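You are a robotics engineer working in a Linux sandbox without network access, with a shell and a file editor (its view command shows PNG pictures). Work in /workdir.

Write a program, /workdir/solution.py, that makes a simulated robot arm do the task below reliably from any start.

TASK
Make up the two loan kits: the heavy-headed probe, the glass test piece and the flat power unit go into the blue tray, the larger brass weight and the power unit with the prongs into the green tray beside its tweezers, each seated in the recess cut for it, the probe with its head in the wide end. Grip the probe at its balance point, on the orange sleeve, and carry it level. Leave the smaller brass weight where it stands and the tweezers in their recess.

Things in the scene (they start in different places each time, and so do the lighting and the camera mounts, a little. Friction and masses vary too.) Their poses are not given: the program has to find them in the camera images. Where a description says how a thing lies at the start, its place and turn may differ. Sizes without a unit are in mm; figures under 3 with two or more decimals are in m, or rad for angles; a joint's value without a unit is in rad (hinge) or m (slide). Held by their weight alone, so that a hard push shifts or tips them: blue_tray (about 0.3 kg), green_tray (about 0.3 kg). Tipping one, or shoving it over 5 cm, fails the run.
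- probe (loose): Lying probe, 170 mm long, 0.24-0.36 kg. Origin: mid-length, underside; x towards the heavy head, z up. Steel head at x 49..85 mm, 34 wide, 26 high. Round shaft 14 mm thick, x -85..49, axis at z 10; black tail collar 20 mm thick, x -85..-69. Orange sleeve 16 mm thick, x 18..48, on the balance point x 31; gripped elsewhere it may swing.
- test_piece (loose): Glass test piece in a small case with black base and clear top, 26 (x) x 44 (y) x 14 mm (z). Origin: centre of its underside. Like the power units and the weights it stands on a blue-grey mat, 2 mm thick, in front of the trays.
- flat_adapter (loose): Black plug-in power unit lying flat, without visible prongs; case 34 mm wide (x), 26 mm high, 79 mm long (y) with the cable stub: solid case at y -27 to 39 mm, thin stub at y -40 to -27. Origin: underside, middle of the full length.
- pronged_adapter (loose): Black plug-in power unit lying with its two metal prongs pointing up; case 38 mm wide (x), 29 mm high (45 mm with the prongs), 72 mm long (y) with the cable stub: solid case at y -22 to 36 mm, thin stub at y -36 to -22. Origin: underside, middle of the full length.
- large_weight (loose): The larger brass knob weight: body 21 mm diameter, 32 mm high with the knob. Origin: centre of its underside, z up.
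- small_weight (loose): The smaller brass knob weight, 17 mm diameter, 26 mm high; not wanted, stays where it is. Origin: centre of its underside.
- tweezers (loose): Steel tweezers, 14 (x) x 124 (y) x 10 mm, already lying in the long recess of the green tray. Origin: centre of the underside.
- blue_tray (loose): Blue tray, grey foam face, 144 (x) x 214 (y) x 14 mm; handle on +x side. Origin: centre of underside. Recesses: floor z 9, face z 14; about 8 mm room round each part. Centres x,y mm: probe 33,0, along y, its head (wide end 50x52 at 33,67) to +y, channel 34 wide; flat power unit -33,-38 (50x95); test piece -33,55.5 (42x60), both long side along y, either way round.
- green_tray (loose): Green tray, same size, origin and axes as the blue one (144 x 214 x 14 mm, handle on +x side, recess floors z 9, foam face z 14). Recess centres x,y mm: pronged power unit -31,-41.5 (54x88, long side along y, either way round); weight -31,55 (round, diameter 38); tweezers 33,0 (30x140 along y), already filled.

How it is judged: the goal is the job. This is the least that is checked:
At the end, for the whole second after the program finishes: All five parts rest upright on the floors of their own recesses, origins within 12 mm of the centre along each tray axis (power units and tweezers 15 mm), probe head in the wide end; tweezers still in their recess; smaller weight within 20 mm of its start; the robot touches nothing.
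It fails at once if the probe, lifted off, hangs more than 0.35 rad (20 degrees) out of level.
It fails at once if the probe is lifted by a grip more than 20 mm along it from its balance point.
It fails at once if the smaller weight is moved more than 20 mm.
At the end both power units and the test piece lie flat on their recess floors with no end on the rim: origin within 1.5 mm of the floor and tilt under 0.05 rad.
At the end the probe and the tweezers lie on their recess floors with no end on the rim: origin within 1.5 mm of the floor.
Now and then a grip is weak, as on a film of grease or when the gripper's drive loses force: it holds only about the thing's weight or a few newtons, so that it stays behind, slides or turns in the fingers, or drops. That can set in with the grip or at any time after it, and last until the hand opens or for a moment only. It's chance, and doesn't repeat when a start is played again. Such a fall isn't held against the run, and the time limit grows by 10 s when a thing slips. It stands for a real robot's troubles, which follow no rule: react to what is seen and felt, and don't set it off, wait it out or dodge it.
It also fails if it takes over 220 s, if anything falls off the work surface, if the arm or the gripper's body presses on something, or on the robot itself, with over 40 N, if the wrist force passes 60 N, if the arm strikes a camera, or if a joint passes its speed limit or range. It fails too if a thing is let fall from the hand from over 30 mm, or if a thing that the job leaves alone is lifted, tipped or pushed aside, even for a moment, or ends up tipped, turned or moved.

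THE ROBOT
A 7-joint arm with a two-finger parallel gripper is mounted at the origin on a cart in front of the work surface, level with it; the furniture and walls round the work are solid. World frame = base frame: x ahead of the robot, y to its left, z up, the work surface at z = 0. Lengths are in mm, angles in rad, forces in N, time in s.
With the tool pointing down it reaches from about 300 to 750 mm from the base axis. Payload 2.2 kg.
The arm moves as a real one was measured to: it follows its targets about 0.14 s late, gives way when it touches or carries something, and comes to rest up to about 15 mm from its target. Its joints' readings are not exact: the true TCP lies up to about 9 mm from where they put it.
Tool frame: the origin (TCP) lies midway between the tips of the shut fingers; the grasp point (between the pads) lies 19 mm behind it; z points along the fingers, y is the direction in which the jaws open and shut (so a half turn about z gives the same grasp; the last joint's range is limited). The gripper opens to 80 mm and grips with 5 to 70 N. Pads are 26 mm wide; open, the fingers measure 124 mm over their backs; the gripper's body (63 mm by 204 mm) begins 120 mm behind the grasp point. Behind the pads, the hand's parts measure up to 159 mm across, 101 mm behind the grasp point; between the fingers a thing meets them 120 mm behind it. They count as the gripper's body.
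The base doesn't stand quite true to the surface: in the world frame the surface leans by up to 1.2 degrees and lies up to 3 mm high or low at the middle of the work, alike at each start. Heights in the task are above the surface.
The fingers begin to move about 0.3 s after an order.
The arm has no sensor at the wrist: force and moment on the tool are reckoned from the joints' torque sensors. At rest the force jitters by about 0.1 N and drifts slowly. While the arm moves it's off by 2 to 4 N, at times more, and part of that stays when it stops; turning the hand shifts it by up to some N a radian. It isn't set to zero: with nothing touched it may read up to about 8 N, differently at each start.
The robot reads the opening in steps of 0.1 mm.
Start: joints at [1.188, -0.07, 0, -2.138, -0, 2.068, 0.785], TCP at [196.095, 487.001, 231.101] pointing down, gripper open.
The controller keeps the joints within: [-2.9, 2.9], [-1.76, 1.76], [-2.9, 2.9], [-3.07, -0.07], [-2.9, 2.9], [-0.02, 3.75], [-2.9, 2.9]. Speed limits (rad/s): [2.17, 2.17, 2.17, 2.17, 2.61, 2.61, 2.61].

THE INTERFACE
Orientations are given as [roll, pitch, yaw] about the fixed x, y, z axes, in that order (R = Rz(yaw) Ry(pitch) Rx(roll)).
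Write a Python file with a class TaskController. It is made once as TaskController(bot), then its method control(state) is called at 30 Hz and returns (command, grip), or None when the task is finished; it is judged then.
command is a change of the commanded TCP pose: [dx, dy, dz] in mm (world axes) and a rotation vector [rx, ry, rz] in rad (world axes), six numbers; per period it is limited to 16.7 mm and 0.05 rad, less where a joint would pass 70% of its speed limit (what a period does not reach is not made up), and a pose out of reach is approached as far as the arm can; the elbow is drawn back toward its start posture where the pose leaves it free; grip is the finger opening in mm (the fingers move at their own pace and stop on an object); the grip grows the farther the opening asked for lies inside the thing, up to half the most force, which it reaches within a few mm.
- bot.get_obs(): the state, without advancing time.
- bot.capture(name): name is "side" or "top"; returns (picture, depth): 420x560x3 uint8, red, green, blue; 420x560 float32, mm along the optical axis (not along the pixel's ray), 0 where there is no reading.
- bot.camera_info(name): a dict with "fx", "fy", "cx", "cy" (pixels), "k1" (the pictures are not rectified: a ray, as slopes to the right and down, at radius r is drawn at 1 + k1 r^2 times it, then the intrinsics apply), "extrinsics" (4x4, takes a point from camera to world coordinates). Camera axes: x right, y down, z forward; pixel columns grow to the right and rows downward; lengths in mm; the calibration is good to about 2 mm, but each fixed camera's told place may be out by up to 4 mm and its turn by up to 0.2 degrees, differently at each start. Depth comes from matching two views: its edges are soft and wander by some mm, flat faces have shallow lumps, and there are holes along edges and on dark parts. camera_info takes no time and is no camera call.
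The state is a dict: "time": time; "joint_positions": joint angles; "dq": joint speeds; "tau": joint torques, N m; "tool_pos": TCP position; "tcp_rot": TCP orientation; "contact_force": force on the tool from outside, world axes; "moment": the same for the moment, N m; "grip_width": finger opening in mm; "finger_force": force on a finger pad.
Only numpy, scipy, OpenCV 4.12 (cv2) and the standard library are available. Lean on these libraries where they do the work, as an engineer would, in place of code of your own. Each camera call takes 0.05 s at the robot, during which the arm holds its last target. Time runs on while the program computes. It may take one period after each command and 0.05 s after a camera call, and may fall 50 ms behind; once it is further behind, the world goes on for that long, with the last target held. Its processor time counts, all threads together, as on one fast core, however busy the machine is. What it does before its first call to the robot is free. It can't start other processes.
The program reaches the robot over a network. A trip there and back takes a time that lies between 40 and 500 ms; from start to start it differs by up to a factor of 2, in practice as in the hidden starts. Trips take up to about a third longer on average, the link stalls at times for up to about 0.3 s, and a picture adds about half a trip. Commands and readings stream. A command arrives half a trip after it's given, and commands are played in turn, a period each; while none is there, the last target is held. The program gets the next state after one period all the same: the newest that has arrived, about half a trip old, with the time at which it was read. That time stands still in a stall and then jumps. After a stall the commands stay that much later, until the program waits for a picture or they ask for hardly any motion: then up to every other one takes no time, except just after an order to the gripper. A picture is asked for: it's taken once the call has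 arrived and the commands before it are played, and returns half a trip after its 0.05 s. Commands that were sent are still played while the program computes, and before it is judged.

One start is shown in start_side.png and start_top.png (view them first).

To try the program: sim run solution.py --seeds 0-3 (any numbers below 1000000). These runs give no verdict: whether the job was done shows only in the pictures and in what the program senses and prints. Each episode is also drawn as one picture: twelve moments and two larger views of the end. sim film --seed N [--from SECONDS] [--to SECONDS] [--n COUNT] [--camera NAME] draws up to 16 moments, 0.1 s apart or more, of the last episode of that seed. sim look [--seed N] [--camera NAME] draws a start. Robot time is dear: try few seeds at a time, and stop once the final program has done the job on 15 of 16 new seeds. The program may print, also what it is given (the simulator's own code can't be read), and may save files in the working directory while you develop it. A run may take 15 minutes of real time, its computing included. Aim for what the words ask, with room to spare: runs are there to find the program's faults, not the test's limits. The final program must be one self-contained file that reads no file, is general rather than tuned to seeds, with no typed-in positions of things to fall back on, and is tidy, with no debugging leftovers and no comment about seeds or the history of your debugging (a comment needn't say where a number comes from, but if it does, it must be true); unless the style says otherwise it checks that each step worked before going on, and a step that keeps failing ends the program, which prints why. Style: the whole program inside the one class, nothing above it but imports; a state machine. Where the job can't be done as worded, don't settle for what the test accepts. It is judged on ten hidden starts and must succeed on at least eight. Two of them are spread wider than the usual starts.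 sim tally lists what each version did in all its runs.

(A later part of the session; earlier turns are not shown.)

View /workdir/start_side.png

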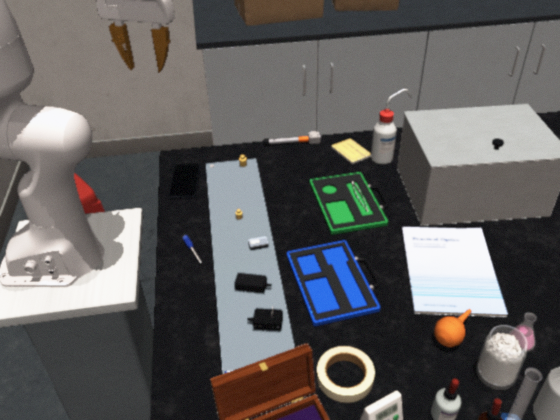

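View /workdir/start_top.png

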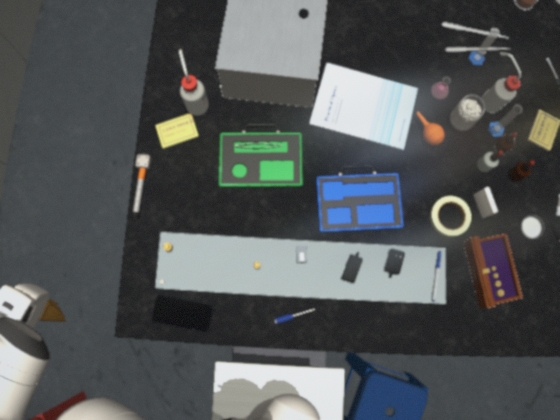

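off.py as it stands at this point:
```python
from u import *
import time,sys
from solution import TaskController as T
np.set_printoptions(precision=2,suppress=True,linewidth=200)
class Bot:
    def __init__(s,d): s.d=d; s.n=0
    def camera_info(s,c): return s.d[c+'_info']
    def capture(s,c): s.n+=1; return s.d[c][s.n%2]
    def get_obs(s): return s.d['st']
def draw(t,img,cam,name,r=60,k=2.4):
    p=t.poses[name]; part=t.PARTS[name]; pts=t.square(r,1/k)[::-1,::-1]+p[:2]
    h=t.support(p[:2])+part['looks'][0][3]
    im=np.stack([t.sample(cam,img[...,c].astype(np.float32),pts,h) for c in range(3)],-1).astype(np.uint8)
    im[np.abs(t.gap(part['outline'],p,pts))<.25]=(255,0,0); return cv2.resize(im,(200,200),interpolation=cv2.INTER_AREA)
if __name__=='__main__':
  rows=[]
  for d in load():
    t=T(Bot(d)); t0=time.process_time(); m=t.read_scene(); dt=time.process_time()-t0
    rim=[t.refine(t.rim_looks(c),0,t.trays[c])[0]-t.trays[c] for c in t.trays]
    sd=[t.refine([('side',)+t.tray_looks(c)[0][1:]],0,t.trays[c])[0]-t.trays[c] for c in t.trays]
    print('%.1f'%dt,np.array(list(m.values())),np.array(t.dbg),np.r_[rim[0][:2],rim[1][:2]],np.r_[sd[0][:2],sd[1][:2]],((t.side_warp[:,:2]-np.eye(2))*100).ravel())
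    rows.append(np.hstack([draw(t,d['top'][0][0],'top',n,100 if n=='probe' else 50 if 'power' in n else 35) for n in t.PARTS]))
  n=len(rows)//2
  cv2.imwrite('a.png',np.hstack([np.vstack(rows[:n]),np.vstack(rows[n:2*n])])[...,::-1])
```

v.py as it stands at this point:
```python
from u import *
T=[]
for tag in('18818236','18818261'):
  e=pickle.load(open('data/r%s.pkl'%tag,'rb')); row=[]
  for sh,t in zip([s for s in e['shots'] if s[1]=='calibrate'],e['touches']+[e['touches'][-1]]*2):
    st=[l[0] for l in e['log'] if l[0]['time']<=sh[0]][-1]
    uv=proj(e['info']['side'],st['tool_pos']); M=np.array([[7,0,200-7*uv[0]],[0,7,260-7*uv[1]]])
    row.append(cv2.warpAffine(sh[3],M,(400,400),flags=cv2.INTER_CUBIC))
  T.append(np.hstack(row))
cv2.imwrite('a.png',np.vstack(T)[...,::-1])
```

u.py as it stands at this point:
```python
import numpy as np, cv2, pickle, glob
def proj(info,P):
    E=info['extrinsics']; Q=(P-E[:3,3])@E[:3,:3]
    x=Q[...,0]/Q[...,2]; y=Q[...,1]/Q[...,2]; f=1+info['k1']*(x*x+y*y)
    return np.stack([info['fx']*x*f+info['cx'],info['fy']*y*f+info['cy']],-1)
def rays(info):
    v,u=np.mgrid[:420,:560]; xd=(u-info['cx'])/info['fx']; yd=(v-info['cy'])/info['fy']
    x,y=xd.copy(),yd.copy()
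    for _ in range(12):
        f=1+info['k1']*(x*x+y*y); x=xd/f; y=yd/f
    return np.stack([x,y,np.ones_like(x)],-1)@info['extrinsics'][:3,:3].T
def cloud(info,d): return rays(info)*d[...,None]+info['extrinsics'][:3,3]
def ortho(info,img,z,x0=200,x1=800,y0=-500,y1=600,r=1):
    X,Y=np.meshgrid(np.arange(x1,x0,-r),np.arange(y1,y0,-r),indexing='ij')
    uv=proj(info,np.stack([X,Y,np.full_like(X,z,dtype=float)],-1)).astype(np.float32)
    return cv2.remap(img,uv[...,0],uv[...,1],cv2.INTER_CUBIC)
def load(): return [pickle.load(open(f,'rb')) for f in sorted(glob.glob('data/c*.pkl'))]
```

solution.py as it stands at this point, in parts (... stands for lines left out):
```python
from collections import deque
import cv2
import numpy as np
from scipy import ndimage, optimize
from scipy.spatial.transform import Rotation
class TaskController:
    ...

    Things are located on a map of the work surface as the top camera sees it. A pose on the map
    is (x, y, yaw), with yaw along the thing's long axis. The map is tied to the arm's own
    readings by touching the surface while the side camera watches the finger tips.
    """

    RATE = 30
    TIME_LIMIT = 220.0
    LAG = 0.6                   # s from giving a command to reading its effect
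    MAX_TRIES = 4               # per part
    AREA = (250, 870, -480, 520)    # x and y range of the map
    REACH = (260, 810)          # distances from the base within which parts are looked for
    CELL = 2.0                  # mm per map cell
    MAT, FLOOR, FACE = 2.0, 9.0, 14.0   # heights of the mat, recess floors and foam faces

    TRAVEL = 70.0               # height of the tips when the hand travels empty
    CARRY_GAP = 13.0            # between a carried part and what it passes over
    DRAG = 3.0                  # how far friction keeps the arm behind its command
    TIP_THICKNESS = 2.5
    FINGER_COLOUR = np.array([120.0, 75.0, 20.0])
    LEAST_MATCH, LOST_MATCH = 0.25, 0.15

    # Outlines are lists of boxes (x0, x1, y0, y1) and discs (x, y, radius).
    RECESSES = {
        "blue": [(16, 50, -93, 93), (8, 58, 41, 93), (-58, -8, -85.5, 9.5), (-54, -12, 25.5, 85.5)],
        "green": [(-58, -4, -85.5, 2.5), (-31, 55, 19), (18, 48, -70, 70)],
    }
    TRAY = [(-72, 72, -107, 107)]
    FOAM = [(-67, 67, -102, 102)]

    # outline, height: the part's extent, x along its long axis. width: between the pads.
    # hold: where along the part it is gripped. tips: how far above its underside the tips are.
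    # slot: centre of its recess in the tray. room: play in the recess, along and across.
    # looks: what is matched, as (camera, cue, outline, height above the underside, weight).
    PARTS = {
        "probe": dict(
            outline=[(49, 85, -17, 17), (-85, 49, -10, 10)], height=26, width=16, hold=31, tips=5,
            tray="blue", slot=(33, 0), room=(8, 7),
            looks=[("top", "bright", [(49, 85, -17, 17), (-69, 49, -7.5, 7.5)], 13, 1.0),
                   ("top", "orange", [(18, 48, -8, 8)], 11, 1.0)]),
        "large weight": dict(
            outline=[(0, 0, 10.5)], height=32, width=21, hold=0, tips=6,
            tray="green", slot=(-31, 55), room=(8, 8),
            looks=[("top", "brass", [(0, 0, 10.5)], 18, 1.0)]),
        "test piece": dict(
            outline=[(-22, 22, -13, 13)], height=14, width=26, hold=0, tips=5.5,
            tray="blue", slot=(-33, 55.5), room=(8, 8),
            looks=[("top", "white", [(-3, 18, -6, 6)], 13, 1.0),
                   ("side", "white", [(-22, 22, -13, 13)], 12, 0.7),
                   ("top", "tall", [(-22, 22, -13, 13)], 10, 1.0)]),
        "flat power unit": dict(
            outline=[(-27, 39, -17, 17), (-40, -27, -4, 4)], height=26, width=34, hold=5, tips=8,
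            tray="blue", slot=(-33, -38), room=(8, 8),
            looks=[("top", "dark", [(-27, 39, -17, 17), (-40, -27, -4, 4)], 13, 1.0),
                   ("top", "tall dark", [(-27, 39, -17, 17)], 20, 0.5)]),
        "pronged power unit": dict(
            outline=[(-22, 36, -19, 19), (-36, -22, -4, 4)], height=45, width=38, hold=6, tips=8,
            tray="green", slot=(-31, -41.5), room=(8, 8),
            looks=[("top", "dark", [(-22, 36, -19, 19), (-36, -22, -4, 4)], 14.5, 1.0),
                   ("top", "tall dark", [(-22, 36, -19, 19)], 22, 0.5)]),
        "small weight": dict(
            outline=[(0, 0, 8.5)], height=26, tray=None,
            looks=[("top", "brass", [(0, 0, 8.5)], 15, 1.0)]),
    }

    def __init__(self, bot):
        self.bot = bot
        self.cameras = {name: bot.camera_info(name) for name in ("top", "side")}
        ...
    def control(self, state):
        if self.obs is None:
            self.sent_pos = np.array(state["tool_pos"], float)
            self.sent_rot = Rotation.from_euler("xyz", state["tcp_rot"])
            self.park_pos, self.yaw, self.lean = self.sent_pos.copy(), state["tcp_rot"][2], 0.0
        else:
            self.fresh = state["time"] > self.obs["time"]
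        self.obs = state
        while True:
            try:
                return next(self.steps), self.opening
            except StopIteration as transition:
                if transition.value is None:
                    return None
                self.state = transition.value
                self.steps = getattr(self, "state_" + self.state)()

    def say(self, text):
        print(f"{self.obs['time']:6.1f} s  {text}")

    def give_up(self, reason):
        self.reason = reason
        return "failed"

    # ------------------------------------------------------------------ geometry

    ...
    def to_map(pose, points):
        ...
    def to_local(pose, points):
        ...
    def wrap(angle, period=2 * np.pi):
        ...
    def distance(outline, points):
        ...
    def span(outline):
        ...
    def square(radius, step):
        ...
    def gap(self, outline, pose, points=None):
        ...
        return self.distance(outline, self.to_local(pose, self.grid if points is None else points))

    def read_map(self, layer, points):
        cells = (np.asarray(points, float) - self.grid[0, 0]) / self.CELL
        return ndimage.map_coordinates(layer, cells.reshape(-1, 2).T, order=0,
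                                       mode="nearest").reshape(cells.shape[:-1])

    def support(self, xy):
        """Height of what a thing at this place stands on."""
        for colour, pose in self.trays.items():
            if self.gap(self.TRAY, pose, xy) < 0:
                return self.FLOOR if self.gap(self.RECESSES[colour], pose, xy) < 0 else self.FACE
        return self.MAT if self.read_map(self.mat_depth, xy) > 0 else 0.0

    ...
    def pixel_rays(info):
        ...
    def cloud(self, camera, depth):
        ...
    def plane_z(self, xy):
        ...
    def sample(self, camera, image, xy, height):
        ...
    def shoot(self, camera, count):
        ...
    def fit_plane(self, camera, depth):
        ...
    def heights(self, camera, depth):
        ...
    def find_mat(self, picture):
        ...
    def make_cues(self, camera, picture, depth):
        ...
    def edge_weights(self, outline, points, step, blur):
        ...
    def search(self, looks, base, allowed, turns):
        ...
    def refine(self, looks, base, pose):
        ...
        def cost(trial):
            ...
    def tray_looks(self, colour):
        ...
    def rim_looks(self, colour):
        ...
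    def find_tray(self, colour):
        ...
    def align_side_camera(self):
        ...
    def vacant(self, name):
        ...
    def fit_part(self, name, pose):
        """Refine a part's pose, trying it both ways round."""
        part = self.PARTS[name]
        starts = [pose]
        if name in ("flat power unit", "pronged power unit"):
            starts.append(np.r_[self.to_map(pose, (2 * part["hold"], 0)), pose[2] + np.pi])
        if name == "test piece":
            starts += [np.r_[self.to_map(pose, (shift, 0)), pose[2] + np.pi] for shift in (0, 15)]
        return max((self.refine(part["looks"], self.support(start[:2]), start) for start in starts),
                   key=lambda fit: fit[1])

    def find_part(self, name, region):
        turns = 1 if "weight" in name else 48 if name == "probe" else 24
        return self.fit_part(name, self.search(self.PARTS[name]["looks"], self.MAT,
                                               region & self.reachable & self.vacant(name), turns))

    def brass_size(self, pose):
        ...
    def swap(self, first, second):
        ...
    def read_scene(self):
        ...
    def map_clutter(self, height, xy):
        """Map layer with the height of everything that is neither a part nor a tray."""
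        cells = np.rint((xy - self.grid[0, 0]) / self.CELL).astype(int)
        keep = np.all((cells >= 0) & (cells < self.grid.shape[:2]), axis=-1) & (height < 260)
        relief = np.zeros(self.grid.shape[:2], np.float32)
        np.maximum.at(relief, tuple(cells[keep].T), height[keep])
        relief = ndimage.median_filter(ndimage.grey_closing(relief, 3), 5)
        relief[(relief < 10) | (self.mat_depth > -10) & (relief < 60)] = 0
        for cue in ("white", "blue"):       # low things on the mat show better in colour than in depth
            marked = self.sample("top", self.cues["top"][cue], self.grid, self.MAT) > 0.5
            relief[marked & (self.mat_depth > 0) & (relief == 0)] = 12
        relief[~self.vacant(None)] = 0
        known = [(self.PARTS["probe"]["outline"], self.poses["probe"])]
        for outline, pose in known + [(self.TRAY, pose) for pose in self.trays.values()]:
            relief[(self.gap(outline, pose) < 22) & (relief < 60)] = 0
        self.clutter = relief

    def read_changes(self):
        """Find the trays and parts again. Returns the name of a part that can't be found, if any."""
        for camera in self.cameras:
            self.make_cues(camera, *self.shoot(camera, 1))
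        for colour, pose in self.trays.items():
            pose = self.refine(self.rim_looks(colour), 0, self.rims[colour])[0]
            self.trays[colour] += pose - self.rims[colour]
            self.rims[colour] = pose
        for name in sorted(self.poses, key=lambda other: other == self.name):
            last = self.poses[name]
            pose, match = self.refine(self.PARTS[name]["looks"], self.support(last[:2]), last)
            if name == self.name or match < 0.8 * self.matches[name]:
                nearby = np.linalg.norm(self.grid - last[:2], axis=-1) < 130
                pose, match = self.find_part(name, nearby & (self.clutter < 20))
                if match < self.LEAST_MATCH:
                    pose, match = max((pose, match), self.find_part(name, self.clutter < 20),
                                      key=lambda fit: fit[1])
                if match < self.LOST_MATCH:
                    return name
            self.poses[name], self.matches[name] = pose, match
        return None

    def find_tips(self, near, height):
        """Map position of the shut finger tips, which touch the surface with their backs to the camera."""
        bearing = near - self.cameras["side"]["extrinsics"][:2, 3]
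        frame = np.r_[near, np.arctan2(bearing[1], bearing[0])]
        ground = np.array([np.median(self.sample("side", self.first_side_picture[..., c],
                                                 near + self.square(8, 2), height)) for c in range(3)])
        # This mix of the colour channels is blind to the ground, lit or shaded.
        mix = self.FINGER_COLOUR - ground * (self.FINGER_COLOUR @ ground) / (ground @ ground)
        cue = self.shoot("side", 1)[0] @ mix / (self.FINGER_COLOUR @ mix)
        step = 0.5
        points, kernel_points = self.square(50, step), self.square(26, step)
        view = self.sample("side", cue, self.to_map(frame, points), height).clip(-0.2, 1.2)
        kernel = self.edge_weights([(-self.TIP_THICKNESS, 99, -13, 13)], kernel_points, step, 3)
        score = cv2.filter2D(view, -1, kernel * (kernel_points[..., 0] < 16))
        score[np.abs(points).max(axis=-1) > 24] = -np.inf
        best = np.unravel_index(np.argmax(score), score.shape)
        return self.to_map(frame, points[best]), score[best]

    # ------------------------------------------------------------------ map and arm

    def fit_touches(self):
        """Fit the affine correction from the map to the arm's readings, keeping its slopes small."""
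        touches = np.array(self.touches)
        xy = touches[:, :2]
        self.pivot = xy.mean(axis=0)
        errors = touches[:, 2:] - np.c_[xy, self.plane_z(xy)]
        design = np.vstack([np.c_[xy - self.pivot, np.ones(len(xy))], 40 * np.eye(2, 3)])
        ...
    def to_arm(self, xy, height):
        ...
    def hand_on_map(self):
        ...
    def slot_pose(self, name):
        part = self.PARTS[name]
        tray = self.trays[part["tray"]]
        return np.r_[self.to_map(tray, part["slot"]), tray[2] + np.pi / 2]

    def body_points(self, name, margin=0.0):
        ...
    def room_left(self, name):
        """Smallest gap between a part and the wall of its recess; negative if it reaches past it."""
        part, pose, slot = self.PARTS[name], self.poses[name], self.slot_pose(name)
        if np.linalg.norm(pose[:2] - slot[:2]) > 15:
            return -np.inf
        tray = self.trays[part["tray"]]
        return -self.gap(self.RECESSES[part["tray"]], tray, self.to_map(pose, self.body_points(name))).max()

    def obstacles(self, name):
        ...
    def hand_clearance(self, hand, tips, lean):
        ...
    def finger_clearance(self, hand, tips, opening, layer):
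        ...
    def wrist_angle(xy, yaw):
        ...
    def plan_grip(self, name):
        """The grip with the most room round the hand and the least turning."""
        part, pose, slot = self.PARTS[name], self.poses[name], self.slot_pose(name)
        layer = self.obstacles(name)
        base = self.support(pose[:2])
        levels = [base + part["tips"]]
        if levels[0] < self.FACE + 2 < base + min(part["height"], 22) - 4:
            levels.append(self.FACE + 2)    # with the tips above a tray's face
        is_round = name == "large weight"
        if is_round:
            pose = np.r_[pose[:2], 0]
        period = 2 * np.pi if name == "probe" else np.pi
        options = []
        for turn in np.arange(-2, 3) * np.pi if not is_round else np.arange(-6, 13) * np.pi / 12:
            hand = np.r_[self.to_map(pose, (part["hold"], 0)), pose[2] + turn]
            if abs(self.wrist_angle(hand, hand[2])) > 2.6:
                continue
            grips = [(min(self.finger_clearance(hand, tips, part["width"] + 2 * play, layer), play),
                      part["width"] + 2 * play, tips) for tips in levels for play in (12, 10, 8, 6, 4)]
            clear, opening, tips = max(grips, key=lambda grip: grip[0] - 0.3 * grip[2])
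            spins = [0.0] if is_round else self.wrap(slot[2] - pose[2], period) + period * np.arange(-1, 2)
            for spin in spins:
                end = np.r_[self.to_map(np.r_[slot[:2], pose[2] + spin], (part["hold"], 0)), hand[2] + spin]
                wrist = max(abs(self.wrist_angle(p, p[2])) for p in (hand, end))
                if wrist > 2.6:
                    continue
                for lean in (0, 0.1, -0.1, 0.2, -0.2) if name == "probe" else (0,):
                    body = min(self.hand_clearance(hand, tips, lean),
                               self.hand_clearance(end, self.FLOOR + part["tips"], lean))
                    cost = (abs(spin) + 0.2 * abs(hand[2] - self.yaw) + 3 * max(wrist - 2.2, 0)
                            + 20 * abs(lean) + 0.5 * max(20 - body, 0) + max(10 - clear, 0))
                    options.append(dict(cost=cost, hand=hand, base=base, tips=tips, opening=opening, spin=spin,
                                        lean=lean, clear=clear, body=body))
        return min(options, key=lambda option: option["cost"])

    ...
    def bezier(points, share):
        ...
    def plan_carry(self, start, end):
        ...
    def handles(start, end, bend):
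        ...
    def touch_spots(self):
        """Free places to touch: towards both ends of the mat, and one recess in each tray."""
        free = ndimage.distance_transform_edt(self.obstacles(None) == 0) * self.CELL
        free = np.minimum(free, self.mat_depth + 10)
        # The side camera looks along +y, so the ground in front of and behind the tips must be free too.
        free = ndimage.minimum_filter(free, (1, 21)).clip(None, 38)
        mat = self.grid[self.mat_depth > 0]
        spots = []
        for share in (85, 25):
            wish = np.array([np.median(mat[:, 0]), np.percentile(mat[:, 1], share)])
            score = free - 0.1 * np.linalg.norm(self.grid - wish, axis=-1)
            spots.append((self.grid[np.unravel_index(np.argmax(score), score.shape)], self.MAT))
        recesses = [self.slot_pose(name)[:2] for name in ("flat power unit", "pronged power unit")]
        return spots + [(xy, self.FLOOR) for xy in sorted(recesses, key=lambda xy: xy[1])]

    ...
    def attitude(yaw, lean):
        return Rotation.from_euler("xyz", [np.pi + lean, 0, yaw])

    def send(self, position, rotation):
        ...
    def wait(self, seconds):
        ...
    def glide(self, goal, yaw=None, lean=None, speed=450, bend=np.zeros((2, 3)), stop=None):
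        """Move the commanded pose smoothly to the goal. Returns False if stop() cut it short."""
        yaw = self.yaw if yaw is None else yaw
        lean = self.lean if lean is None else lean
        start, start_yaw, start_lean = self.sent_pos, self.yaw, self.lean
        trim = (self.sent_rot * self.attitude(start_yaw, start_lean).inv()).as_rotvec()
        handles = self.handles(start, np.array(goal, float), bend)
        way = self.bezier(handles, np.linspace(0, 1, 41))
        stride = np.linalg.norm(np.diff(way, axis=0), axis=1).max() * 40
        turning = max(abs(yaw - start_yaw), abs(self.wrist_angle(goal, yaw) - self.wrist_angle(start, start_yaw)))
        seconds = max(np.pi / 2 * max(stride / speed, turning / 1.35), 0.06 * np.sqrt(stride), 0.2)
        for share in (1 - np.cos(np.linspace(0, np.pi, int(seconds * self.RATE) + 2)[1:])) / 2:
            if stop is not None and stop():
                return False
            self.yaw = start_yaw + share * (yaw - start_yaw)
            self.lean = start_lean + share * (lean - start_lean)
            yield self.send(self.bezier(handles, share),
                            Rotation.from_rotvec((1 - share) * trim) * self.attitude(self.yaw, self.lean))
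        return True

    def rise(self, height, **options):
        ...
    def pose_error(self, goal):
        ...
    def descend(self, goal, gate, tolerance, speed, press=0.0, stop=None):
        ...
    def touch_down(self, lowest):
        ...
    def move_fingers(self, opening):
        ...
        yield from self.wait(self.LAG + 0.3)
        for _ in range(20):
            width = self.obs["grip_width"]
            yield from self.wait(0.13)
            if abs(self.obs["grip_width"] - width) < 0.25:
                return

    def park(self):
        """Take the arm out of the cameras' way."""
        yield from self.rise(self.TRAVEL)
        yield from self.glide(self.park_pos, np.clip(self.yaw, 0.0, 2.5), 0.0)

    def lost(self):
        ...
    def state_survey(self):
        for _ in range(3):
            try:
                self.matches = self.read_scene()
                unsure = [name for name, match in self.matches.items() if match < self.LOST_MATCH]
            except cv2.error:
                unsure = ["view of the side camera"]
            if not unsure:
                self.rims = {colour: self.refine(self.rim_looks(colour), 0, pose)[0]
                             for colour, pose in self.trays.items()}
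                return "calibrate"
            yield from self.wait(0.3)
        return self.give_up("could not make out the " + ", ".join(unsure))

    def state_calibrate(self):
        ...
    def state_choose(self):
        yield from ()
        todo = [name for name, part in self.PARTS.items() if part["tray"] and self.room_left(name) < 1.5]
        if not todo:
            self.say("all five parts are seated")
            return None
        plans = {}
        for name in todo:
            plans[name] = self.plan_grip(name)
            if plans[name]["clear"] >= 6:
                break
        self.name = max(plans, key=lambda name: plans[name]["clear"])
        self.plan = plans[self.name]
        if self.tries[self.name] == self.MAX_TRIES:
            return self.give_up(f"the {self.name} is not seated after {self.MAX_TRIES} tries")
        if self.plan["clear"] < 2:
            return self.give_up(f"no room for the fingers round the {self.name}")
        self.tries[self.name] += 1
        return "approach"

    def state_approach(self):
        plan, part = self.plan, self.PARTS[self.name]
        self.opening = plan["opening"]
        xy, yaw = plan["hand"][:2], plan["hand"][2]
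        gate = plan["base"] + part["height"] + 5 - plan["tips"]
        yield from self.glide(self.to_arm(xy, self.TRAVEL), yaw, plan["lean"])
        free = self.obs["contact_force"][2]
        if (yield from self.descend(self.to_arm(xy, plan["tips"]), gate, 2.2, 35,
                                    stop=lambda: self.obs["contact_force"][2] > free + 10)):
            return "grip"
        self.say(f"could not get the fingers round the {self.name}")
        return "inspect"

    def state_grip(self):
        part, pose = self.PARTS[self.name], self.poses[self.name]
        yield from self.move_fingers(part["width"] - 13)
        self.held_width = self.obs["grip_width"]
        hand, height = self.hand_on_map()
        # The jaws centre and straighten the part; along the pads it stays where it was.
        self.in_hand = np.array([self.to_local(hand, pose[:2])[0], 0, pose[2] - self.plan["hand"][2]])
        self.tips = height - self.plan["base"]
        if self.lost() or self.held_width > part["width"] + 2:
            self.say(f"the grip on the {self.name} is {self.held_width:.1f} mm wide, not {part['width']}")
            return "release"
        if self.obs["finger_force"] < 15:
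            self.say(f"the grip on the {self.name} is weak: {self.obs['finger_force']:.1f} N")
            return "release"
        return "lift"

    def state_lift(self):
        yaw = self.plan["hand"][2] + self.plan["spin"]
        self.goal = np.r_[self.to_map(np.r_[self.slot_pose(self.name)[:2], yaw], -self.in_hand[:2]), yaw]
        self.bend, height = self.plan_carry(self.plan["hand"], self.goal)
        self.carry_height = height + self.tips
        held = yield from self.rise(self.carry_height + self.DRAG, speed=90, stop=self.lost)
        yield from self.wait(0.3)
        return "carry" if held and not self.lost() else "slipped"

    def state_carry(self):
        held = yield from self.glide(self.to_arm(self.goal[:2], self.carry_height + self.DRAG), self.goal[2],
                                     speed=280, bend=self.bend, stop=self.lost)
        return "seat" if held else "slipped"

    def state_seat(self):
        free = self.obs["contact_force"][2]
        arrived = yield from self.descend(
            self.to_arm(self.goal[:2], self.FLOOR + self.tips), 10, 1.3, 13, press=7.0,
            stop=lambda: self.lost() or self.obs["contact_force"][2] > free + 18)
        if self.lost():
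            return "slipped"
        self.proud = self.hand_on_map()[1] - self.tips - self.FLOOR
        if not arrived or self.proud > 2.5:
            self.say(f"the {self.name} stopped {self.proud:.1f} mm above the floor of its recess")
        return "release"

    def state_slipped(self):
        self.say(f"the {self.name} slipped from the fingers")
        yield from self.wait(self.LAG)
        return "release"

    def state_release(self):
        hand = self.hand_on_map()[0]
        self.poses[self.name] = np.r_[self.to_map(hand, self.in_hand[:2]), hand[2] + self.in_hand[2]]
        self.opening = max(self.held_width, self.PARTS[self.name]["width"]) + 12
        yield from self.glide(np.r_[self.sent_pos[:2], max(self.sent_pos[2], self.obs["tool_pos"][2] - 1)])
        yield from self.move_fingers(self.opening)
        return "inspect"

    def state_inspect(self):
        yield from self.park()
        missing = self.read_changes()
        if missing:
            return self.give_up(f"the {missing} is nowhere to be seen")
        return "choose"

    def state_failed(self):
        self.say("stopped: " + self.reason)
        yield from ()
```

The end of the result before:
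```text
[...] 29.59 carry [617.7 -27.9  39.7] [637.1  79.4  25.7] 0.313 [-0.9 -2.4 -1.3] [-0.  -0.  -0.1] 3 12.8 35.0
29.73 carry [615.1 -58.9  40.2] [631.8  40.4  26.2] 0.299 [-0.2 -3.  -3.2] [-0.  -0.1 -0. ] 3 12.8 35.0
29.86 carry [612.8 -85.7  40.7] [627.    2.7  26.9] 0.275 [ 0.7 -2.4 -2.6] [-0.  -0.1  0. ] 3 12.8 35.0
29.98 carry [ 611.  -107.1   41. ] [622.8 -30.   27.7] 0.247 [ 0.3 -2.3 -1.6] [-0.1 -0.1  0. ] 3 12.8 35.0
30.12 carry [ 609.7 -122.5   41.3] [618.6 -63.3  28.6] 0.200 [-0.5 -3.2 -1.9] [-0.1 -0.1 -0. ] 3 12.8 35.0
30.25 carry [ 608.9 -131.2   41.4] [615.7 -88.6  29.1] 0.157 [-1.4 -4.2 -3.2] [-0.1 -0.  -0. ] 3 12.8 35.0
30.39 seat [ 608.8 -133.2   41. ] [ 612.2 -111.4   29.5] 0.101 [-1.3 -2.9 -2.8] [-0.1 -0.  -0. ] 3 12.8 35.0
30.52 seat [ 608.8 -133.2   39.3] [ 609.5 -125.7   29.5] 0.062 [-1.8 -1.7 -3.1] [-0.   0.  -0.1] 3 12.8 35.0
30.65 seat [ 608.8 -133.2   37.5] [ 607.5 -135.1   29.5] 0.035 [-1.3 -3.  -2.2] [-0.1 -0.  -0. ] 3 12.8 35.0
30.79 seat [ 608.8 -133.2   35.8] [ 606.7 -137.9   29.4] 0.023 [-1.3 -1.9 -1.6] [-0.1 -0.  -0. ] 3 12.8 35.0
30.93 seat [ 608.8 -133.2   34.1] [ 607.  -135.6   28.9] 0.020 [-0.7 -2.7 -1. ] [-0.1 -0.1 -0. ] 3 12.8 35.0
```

```bash
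cd /workdir; cat > v.py <<'E'
from off import *
for d in load():
    t=T(Bot(d)); m=t.read_scene(); o=[]
    for c in('top','side'):
        t.cues[c]['note']=t.cues[c]['brass']
        pts=t.square(14,.5)+[335,305]
        pts=t.square(30,.5)+[335,300]
        v=t.sample(c,t.cues[c]['white'],pts,3); v=np.clip(v-.4*v.max(),0,1)
        o.append((v[...,None]*pts).sum((0,1))/v.sum())
    r=[]
    for n in('large weight','small weight','probe'):
        L=t.PARTS[n]['looks']; 
        r.append(np.r_[t.poses[n][1],t.refine([('side',)+l[1:] for l in L],t.support(t.poses[n][:2]),t.poses[n])[0][:2]-t.poses[n][:2]])
    print(o[1]-o[0],*r)
E
python3 v.py
cat > v.py <<'E'
from u import *
T=[]
for tag in('19327332','19517946'):
  e=pickle.load(open('data/r%s.pkl'%tag,'rb')); row=[]
  for sh,t in zip([s for s in e['shots'] if s[1]=='calibrate'],e['touches']+[e['touches'][-1]]*2):
    st=[l[0] for l in e['log'] if l[0]['time']<=sh[0]][-1]
    uv=proj(e['info']['side'],st['tool_pos']); M=np.array([[7,0,200-7*uv[0]],[0,7,260-7*uv[1]]])
    row.append(cv2.warpAffine(sh[3],M,(400,400),flags=cv2.INTER_CUBIC))
  T.append(np.hstack(row)); print(np.array(e['touches']).round(1))
cv2.imwrite('a.png',np.vstack(T)[...,::-1])
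E
python3 v.py
```

View /workdir/a.png

```text
[1.11 0.04] [-280.63   -0.23    1.9 ] [10.07 -0.2   1.06] [325.77  -2.3    7.15]
[-0.35  1.01] [-129.07    0.59    1.67] [125.04   0.43   2.76] [230.57   2.01   5.14]
[-1.5   0.71] [-142.41    0.16    2.43] [95.8  -0.15  1.63] [238.54  -1.67   6.81]
[-1.33  4.49] [289.07  -0.19   6.95] [-63.66   0.08   2.01] [294.9    1.     4.69]
[-0.95  0.71] [-162.46    0.27    1.47] [-298.     -0.39   -0.83] [341.27   2.27   4.18]
[-1.33  0.42] [-240.45   -0.22    1.18] [120.9   -0.28   0.02] [284.04   1.64   4.82]
[ 0.73 -0.15] [-189.8     0.13    2.12] [3.59 0.21 1.47] [346.31  -2.59   5.04]
[-0.11  0.27] [-172.96    0.2     2.24] [269.98  -0.06   0.32] [311.04   1.48   4.17]
[-1.96  0.73] [-319.54   -0.49    0.62] [114.97  -0.     1.53] [322.52  -2.41   6.02]
[-0.64  0.99] [258.55   0.65   2.13] [3.42 0.44 1.16] [281.26   6.15   8.84]
[ 0.41 -0.55] [-129.69    0.08    1.45] [135.01   0.29   1.63] [321.18  -2.39   7.48]
[ 0.09 -1.02] [-245.47    0.55    1.44] [-314.89    0.07   -0.6 ] [321.23  -2.57   5.94]
[-0.25 -0.52] [-145.17   -0.11    1.51] [-315.68   -0.27   -0.24] [319.25   1.54  13.19]
[-0.26  0.09] [187.01   0.36   1.43] [273.07   0.18   1.08] [249.44   2.38   5.7 ]
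[ 0.07 -0.6 ] [-289.15   -0.45    2.05] [248.99  -0.14   1.05] [210.76   0.41   7.07]
[-0.55 -0.61] [68.52  0.21  2.66] [-41.12  -0.28   0.91] [358.8   -2.11   4.81]
[ 0.02 -0.17] [285.48   0.58   1.44] [-333.78   -0.49   -0.81] [290.85   2.49  14.26]
[-1.19  1.73] [26.18  0.39  3.52] [108.68   0.21   1.51] [245.03   3.74  11.13]
[[ 353.5 -215.7  356.  -222.5    8.6]
 [ 529.  -263.9  530.8 -271.5    9.5]
 [ 551.5   -4.4  555.2  -11.1    4.6]]
[[ 418.2  219.3  421.5  213.8    1.3]
 [ 394.7 -224.5  393.6 -231.5    8.7]
 [ 556.6 -190.6  555.6 -198.5    7.9]
 [ 598.5   54.1  600.1   46.4    3.5]]
```

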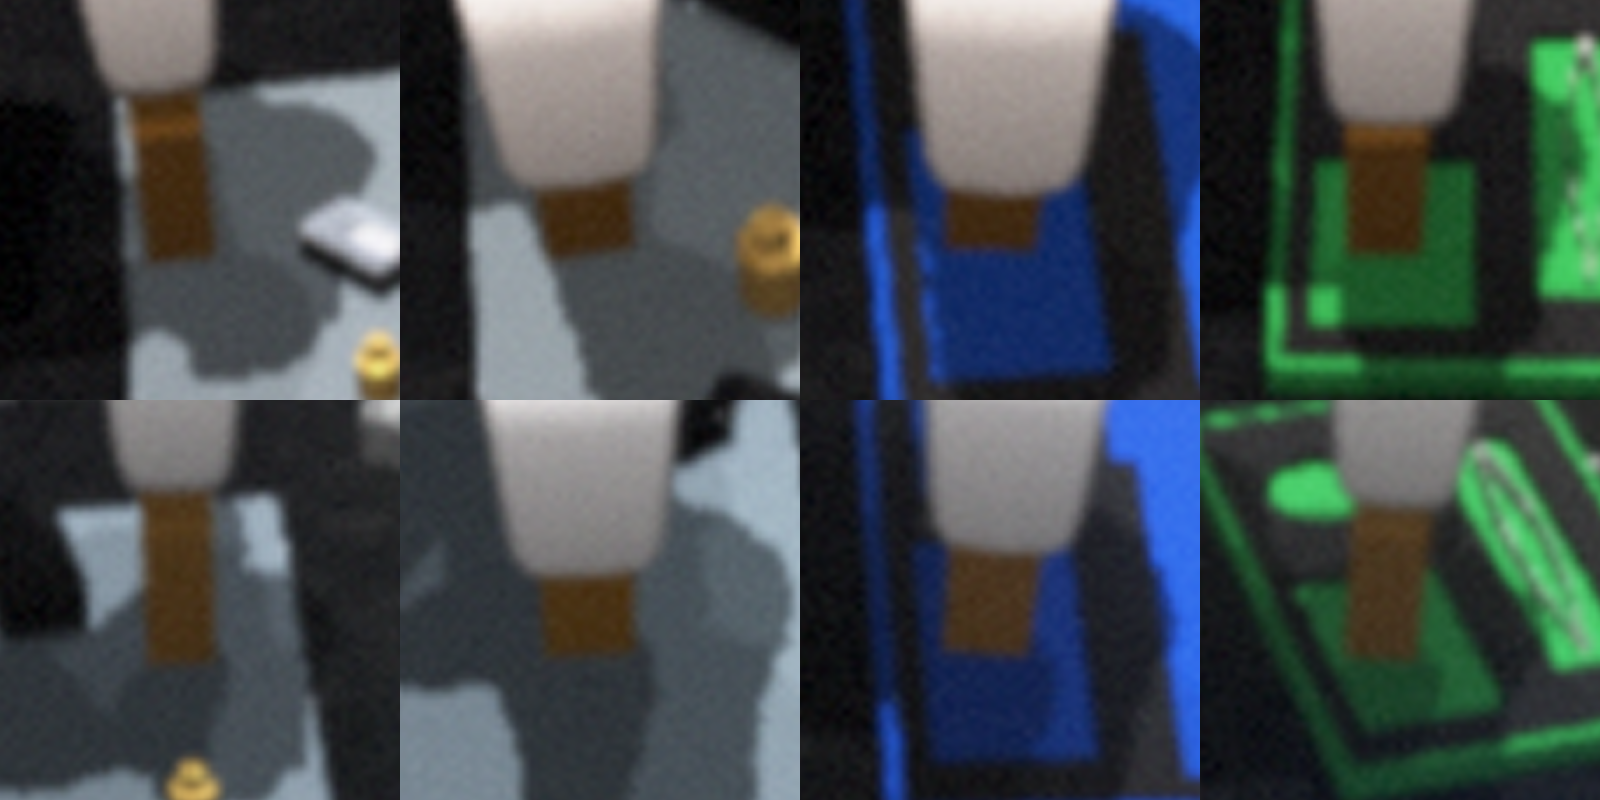

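```bash
cd /workdir; cat > v.py <<'E'
from u import *
e=pickle.load(open('data/r19325434.pkl','rb')); R=[]
for c in('top','side'):
    S=[s for s in e['shots'] if s[2]==c and s[1]!='calibrate']
    R.append(np.hstack([ortho(e['info'][c],s[3],12,310,400,250,340,0.25) for s in S[2:]]))
e=pickle.load(open('data/r19517946.pkl','rb')); s=[s for s in e['shots'] if s[2]=='side'][0]
uv=proj(e['info']['side'],np.array([351,-319.5,22.])); M=np.array([[12,0,180-12*uv[0]],[0,12,180-12*uv[1]]])
x=np.zeros_like(R[0]); x[:,:360]=cv2.warpAffine(s[3],M,(360,360),flags=cv2.INTER_CUBIC)
e=pickle.load(open('data/r19327332.pkl','rb')); s=[s for s in e['shots'] if s[2]=='side'][0]
uv=proj(e['info']['side'],np.array([406,-240.5,22.])); M=np.array([[12,0,180-12*uv[0]],[0,12,180-12*uv[1]]])
x[:,360:720]=cv2.warpAffine(s[3],M,(360,360),flags=cv2.INTER_CUBIC)
cv2.imwrite('a.png',np.vstack(R+[x])[...,::-1])
E
python3 v.py
```

View /workdir/a.png

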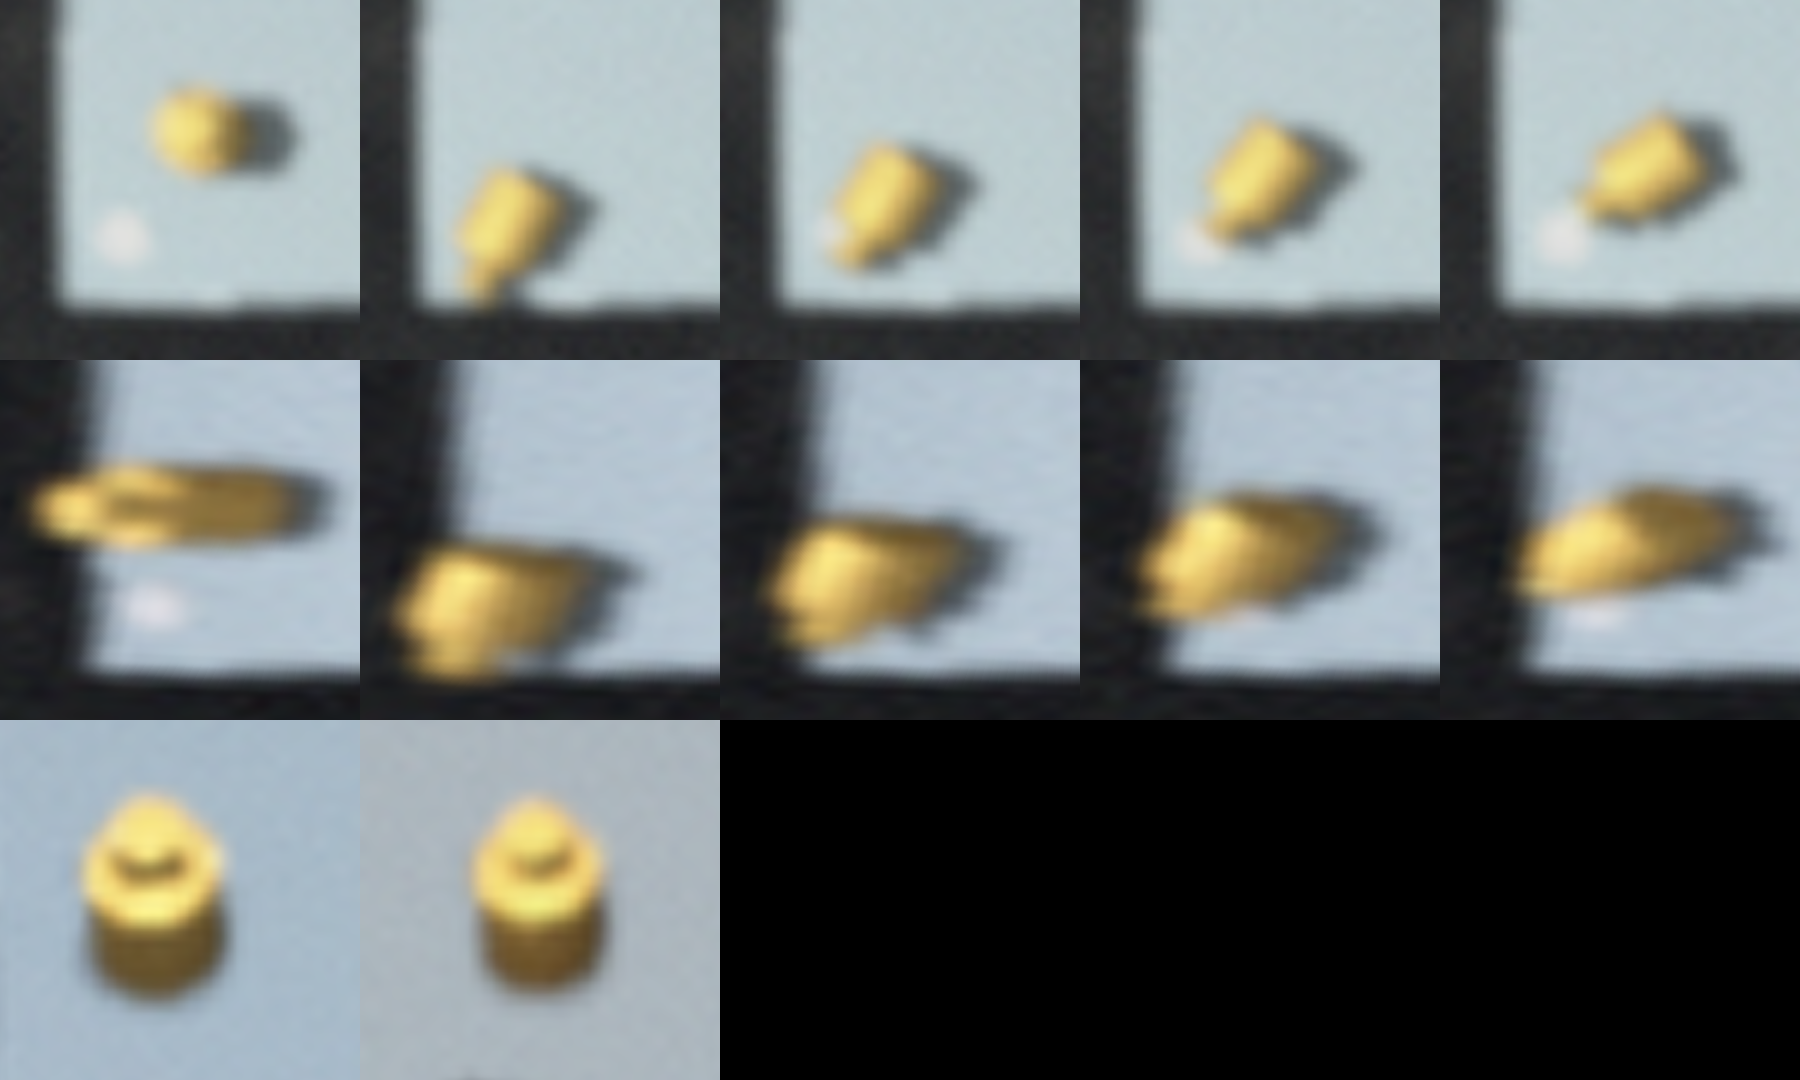

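```bash
cd /workdir; python3 - <<'E'
s=open('solution.py').read()
def rep(a,b,n=1):
    global s
    assert s.count(a)==n,(a,s.count(a)); s=s.replace(a,b)
def between(a,b,new):
    global s
    i=s.index(a); j=s.index(b,i); s=s[:i]+new+s[j:]
rep("    TIME_LIMIT = 220.0\n","")
rep("MAX_TRIES = 4 ","MAX_TRIES = 5 ")
rep("TRAVEL = 70.0 ","TRAVEL = 85.0 ")
rep('''    CARRY_GAP = 13.0            # between a carried part and what it passes over
    DRAG = 3.0                  # how far friction keeps the arm behind its command
''','''    CARRY_GAP = 15.0            # between a carried part and what it passes over
    SAG = 8.0                   # how far below its command the lightly loaded arm may run
''')
rep('''        "test piece": dict(''','''        "fallen weight": dict(      # the large weight lying on its side, knob towards +x
            outline=[(-11.5, 11.5, -10.5, 10.5), (11.5, 20.5, -5, 5)], height=21, width=21, hold=0, tips=4,
            looks=[("top", "brass", [(-11.5, 11.5, -10.5, 10.5), (11.5, 20.5, -5, 5)], 12, 1.0)]),
        "test piece": dict(''')
rep("height=26, tray=None,","height=26,")
rep('''tray="blue", slot=(33, 0), room=(8, 7),''','''tray="blue", slot=(33, 0),''')
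s=s.replace(", room=(8, 8),",",")
rep(" room: play in the recess, along and across.","")
rep('''self.park_pos, self.yaw, self.lean = self.sent_pos.copy(), state["tcp_rot"][2], 0.0''','''self.park_pos, self.yaw, self.lean = self.sent_pos.copy(), state["tcp_rot"][2], np.zeros(2)''')
rep('''        return Rotation.from_euler("xyz", [np.pi + lean, 0, yaw])''','''        """The tool pointing down, then leant about the pads' width (lean[0]) and the jaws' axis (lean[1])."""
        return Rotation.from_euler("xyz", [np.pi + lean[0], lean[1], yaw])''')
rep("lean = self.lean if lean is None else lean","lean = self.lean if lean is None else np.array(lean, float)")
rep('''        turning = max(abs(yaw - start_yaw), abs(self.wrist_angle(goal, yaw) - self.wrist_angle(start, start_yaw)))
''','''        turning = max(abs(yaw - start_yaw), 2.5 * np.linalg.norm(lean - start_lean),
                      abs(self.wrist_angle(goal, yaw) - self.wrist_angle(start, start_yaw)))
''')
rep("np.clip(self.yaw, 0.0, 2.5), 0.0)","np.clip(self.yaw, 0.0, 2.5), (0, 0))")
rep('''                for lean in (0, 0.1, -0.1, 0.2, -0.2) if name == "probe" else (0,):
''','''                # The probe's sleeve is round, so the hand may lean away from tall things.
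                for roll in (0, 0.1, -0.1, 0.2, -0.2) if name == "probe" else (0,):
                    lean = (roll, 0)
''')
rep("20 * abs(lean) + 0.5 * max(20 - body, 0) + max(10 - clear, 0))","20 * abs(roll) + 0.5 * max(20 - body, 0) + max(10 - clear, 0) + tips)")
rep('''        if levels[0] < self.FACE + 2 < base + min(part["height"], 22) - 4:
            levels.append(self.FACE + 2)    # with the tips above a tray's face
''','''        by_tray = min(self.gap(self.TRAY, tray, pose[:2]) for tray in self.trays.values()) < 45
        if by_tray and levels[0] < self.FACE + 2 < base + min(part["height"], 22) - 4:
            levels.append(self.FACE + 2)    # with the tips above the tray's face
''')
rep("+ max(10 - clear, 0) + tips)","+ max(10 - clear, 0) + 0.3 * tips)")
rep('''        part = self.PARTS[name]
        tray = self.trays[part["tray"]]
        return''','''        """Where a part is to go; for the fallen weight, a free place on the mat to stand it up."""
        if name == "fallen weight":
            free = ndimage.distance_transform_edt(self.obstacles(name) == 0) * self.CELL
            score = free.clip(None, 70) - 0.05 * np.abs(self.grid[..., 1]) + 0.1 * self.grid[..., 0]
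            return np.r_[self.best_cell(np.where(self.mat_depth > 35, score, -np.inf)), np.pi / 2]
        part = self.PARTS[name]
        tray = self.trays[part["tray"]]
        return''')
rep('''    def support(self''','''    def best_cell(self, score):
        return self.grid[np.unravel_index(np.argmax(score), score.shape)]

    def support(self''')
rep("spots.append((self.grid[np.unravel_index(np.argmax(score), score.shape)], self.MAT))","spots.append((self.best_cell(score), self.MAT))")
rep('''        if np.linalg.norm(pose[:2] - slot[:2]) > 15:
''','''        backwards = name == "probe" and np.cos(pose[2] - slot[2]) < 0
        if name == "fallen weight" or backwards or np.linalg.norm(pose[:2] - slot[:2]) > 10:
''')
rep('''        for cue in ("white", "blue"):       # low things on the mat show better in colour than in depth
            marked = self.sample("top", self.cues["top"][cue], self.grid, self.MAT) > 0.5
            relief[marked & (self.mat_depth > 0) & (relief == 0)] = 12
''','''        # Low things on the mat show better in colour than in depth; specks are only marks.
        coloured = np.maximum(self.cues["top"]["white"], self.cues["top"]["blue"])
        labels, _ = ndimage.label((self.sample("top", coloured, self.grid, self.MAT) > 0.4) & (self.mat_depth > 0))
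        area = np.bincount(labels.ravel())[labels] * self.CELL ** 2
        relief[(labels > 0) & (area > 200) & (relief == 0)] = 12
''')
rep('''        turns = 1 if "weight" in name else 48 if name == "probe" else 24''','''        turns = {"large weight": 1, "small weight": 1, "probe": 48}.get(name, 24)''')
rep('''        if name == "test piece":
            starts''','''        if name == "fallen weight":
            starts += [pose + (0, 0, turn) for turn in np.arange(1, 8) * np.pi / 4]
        if name == "test piece":
            starts''')
between("    def read_changes(self):","    def find_tips",'''    def read_changes(self):
        """Find the trays and parts again. Returns the name of one that can't be found, if any."""
        for camera in self.cameras:
            self.make_cues(camera, *self.shoot(camera, 1))
        for colour, last in self.trays.items():
            pose, match = max((self.refine(self.rim_looks(colour), 0, start)
                               for start in (last, self.find_tray(colour)[0])), key=lambda fit: fit[1])
            if match < self.POOR_MATCH:
                return colour + " tray"
            pose[2] = last[2] + self.wrap(pose[2] - last[2], np.pi)
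            if np.linalg.norm((pose - last) * (1, 1, 100)) > 1.5:
                self.trays[colour] = pose
        if self.name == "fallen weight":
            self.rename("fallen weight", "large weight")
        for name in sorted(self.poses, key=lambda other: other != self.name):
            last = self.poses[name]
            pose, match = self.refine(self.PARTS[name]["looks"], self.support(last[:2]), last)
            if name == self.name or match < 0.8 * self.matches[name]:
                nearby = np.linalg.norm(self.grid - last[:2], axis=-1) < (130 if name == self.name else 40)
                pose, match = self.find_part(name, nearby & (self.clutter < 20))
                if match < 0.65 * self.matches[name]:
                    pose, match = max((pose, match), self.find_part(name, self.clutter < 20),
                                      key=lambda fit: fit[1])
                if match < self.POOR_MATCH:
                    return name
            self.poses[name], self.matches[name] = pose, match
        if self.name == "large weight" and self.mishap:
            pose, match = self.fit_part("fallen weight", self.poses["large weight"])
            if match > self.upright_match(self.poses["large weight"]):
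                self.rename("large weight", "fallen weight")
                self.poses["fallen weight"] = pose
        return None

    def rename(self, old, new):
        self.poses[new], self.matches[new], self.name = self.poses.pop(old), self.matches[old], new

    def upright_match(self, pose):
        """How well the large weight, standing there, explains what the top camera sees."""
        eye = self.cameras["top"]["extrinsics"][:3, 3]
        slant = (pose[:2] - eye[:2]) / eye[2]
        return max(self.refine([("top", "brass", [(0, 0, 10.5), (*(-side * slant), 10.5)], 23, 1.0)],
                               self.support(pose[:2]), np.r_[pose[:2], 0])[1] for side in (0, 8, 16, 23))

''')
rep('''        view = self.sample("side", cue, self.to_map(frame, points), height).clip(-0.2, 1.2)
''','''        view = self.sample("side", cue, self.to_map(frame, points), height)
        view = (view / max(np.percentile(view[np.abs(points).max(axis=-1) < 35], 95), 0.25)).clip(-0.2, 1.2)
''')
rep("    LEAST_MATCH, LOST_MATCH = 0.25, 0.15\n","    POOR_MATCH = 0.15           # below this a thing counts as not found\n")
s=s.replace("LOST_MATCH","POOR_MATCH")
rep('''                self.rims = {colour: self.refine(self.rim_looks(colour), 0, pose)[0]
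                             for colour, pose in self.trays.items()}
''','')
rep('''        todo = [name for name, part in self.PARTS.items() if part["tray"] and self.room_left(name) < 1.5]
''','''        todo = [name for name in self.PARTS
                if name in self.poses and name != "small weight" and self.room_left(name) < 1.5]
''')
rep('''        self.tries[self.name] += 1
''','''        self.tries[self.name] += 1
        self.mishap = False
''')
rep('''    def give_up''','''    def note_mishap(self, text):
        self.say(text)
        self.mishap = True

    def give_up''')
rep('self.say(f"could not get the fingers','self.note_mishap(f"could not get the fingers')
rep('self.say(f"the grip on','self.note_mishap(f"the grip on',2)
rep('self.obs["finger_force"] < 15','self.obs["finger_force"] < 22')
between("    def state_lift","    def state_release",'''    def state_lift(self):
        slot, yaw = self.slot_pose(self.name), self.plan["hand"][2] + self.plan["spin"]
        self.goal = np.r_[self.to_map(np.r_[slot[:2], yaw], -self.in_hand[:2]), yaw]
        self.floor = self.support(slot[:2])
        self.bend, height = self.plan_carry(self.plan["hand"], self.goal)
        needed = height + self.tips
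        self.carry_height = needed + self.SAG
        for _ in range(4):      # the arm gives way under the load: raise it until it reads high enough
            yield from self.rise(self.carry_height, speed=90, stop=self.lost)
            yield from self.wait(self.LAG + 0.1)
            if self.lost():
                return "slipped"
            short = needed - self.hand_on_map()[1]
            if short < 2:
                return "carry"
            self.carry_height += short
        self.note_mishap(f"could not lift the {self.name}")
        return "slipped"

    def state_carry(self):
        held = yield from self.glide(self.to_arm(self.goal[:2], self.carry_height), self.goal[2],
                                     speed=240, bend=self.bend, stop=self.lost)
        return "seat" if held else "slipped"

    def state_seat(self):
        arrived = yield from self.set_down(self.goal[:2], self.floor + self.tips)
        if self.lost():
            return "slipped"
        proud = self.hand_on_map()[1] - self.tips - self.floor
        if not arrived or proud > 2.5:
            self.note_mishap(f"the {self.name} stopped {proud:.1f} mm above its seat")
        return "stand_up" if arrived and self.name == "fallen weight" else "release"

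    def state_stand_up(self):
        """Take the lying weight again with the hand leaning towards its knob, then lean the other way."""
        width, towards_knob = self.PARTS[self.name]["width"], np.sign(np.cos(self.in_hand[2]))
        xy = self.to_map(self.hand_on_map()[0], self.in_hand[:2] + (1.5 * towards_knob, 0))
        self.mishap = True
        yield from self.let_go(width + 18)
        yield from self.glide(self.to_arm(xy, self.floor + 30), lean=(0, 0.72 * towards_knob))
        yield from self.descend(self.to_arm(xy, self.floor + 11.5), 10, 1.5, 15)
        yield from self.move_fingers(width - 13)
        if not self.lost():
            yield from self.rise(self.floor + 42, speed=60)
            yield from self.glide(self.sent_pos, lean=(0, -0.75 * towards_knob))
            yield from self.set_down(xy, self.floor + 12)
        return "release"

    def state_slipped(self):
        self.note_mishap(f"the {self.name} slipped")
        yield from self.wait(self.LAG + 0.2)
        if self.obs["finger_force"] > 2:    # still caught by an end, so it must not be let fall
            yield from self.touch_down(self.to_arm(self.sent_pos[:2], 0)[2])
        return "release"

''')
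rep('''        self.opening = max(self.held_width, self.PARTS[self.name]["width"]) + 12
        yield from self.glide(np.r_[self.sent_pos[:2], max(self.sent_pos[2], self.obs["tool_pos"][2] - 1)])
        yield from self.move_fingers(self.opening)
''','''        yield from self.let_go(max(self.held_width, self.PARTS[self.name]["width"]) + 12)
''')
rep('''    def park(self):''','''    def set_down(self, xy, height):
        """Lower the held part until it presses lightly on what is under it. Returns whether it got there."""
        free = self.obs["contact_force"][2]
        return (yield from self.descend(
            self.to_arm(xy, height), 10, 1.3, 15, press=7.0,
            stop=lambda: self.lost() or self.obs["contact_force"][2] > free + 18))

    def let_go(self, opening):
        """Stop pressing, so that the hand doesn't drop when it opens, and open it."""
        self.opening = min(opening, 80)
        yield from self.glide(np.r_[self.sent_pos[:2], max(self.sent_pos[2], self.obs["tool_pos"][2] - 1)])
        yield from self.move_fingers(self.opening)

    def park(self):''')
rep('self.hand_clearance(end, self.FLOOR + part["tips"], lean))','self.hand_clearance(end, self.FLOOR + part["tips"], lean))')
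open('solution.py','w').write(s)
d=open('dbg.txt').read()
d=d.replace("h={s.carry_height-s.tips:.0f}","h={s.carry_height-s.tips:.0f}").replace("p=s.poses[n]\n","p=s.poses[n]; op.setdefault(n,op.get('large weight',op.get('fallen weight'))); op={k:v for k,v in op.items() if k in s.poses}\n")
open('dbg.txt','w').write(d)
E
cat > rp.py <<'E'
from off import *
import sys
class RB:
    def __init__(s,e): s.e=e; s.k=0; s.S={c:[x for x in e['shots'] if x[2]==c and x[1]!='calibrate'] for c in('top','side')}
    def camera_info(s,c): return s.e['info'][c]
    def capture(s,c): x=s.S[c][s.k]; return x[3],np.nan_to_num(x[4])
    def get_obs(s): return {'time':0}
if __name__=='__main__':
  for f in sorted(glob.glob('data/r*.pkl'))[2:]:
    e=pickle.load(open(f,'rb')); b=RB(e); t=T(b); t.matches=t.read_scene(); o=[]
    def sc(): p=t.poses['large weight']; q,m=t.fit_part('fallen weight',p); return '%.2f/%.2f(%.1f)'%(t.upright_match(p),m,q[2])
    o.append(sc())
    for k,ev in enumerate(e['ev']):
        b.k=k+1; t.name=ev[1]; t.mishap=False; t.poses[t.name]=ev[-2][t.name].copy(); r=t.read_changes()
        if r: o.append('MISSING '+r)
        if t.name=='large weight': o.append(sc())
    print(f,*o,np.array([t.room_left(n) for n in t.poses if n!='small weight']),np.array([t.refine(t.rim_looks(c),0,t.trays[c])[1] for c in t.trays]))
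E
python3 rp.py
```

```text
data/r18980143.pkl 0.59/0.42(2.0) 0.65/0.50(6.7) [4.98 6.27 5.67 6.28 3.51] [0.52 0.48]
data/r18980292.pkl 0.64/0.39(5.8) 0.64/0.46(0.1) [4.15 2.69 -inf 6.25 3.76] [0.48 0.41]
data/r18981495.pkl 0.54/0.35(4.4) 0.56/0.37(4.5) 0.55/0.36(4.2) 0.54/0.35(4.5) 0.53/0.35(4.6) [4.36 5.17 5.31 -inf 4.36] [0.45 0.4 ]
data/r19325434.pkl 0.55/0.35(4.4) 0.52/0.50(2.7) 0.52/0.50(2.6) 0.53/0.50(2.5) 0.54/0.51(2.1) [3.41 -inf -inf -inf -inf] [0.45 0.4 ]
data/r19326802.pkl 0.57/0.33(2.7) 0.58/0.34(5.2) 0.48/0.35(3.5) [5.56 5.46 -inf -inf 4.72] [0.4  0.42]
data/r19327287.pkl 0.64/0.38(2.4) 0.66/0.46(5.7) [6.04 6.48 4.6  7.25 4.23] [0.5  0.43]
data/r19327332.pkl 0.56/0.36(2.0) 0.55/0.39(3.0) [4.87 4.71 -inf -inf 4.95] [0.45 0.42]
data/r19511310.pkl 0.55/0.32(2.3) 0.59/0.40(2.8) [5.9  5.76 6.01 8.22 4.49] [0.42 0.38]
data/r19517946.pkl 0.59/0.37(1.7) 0.65/0.44(6.5) [5.52 3.83 5.71 7.44 3.82] [0.51 0.46]
```

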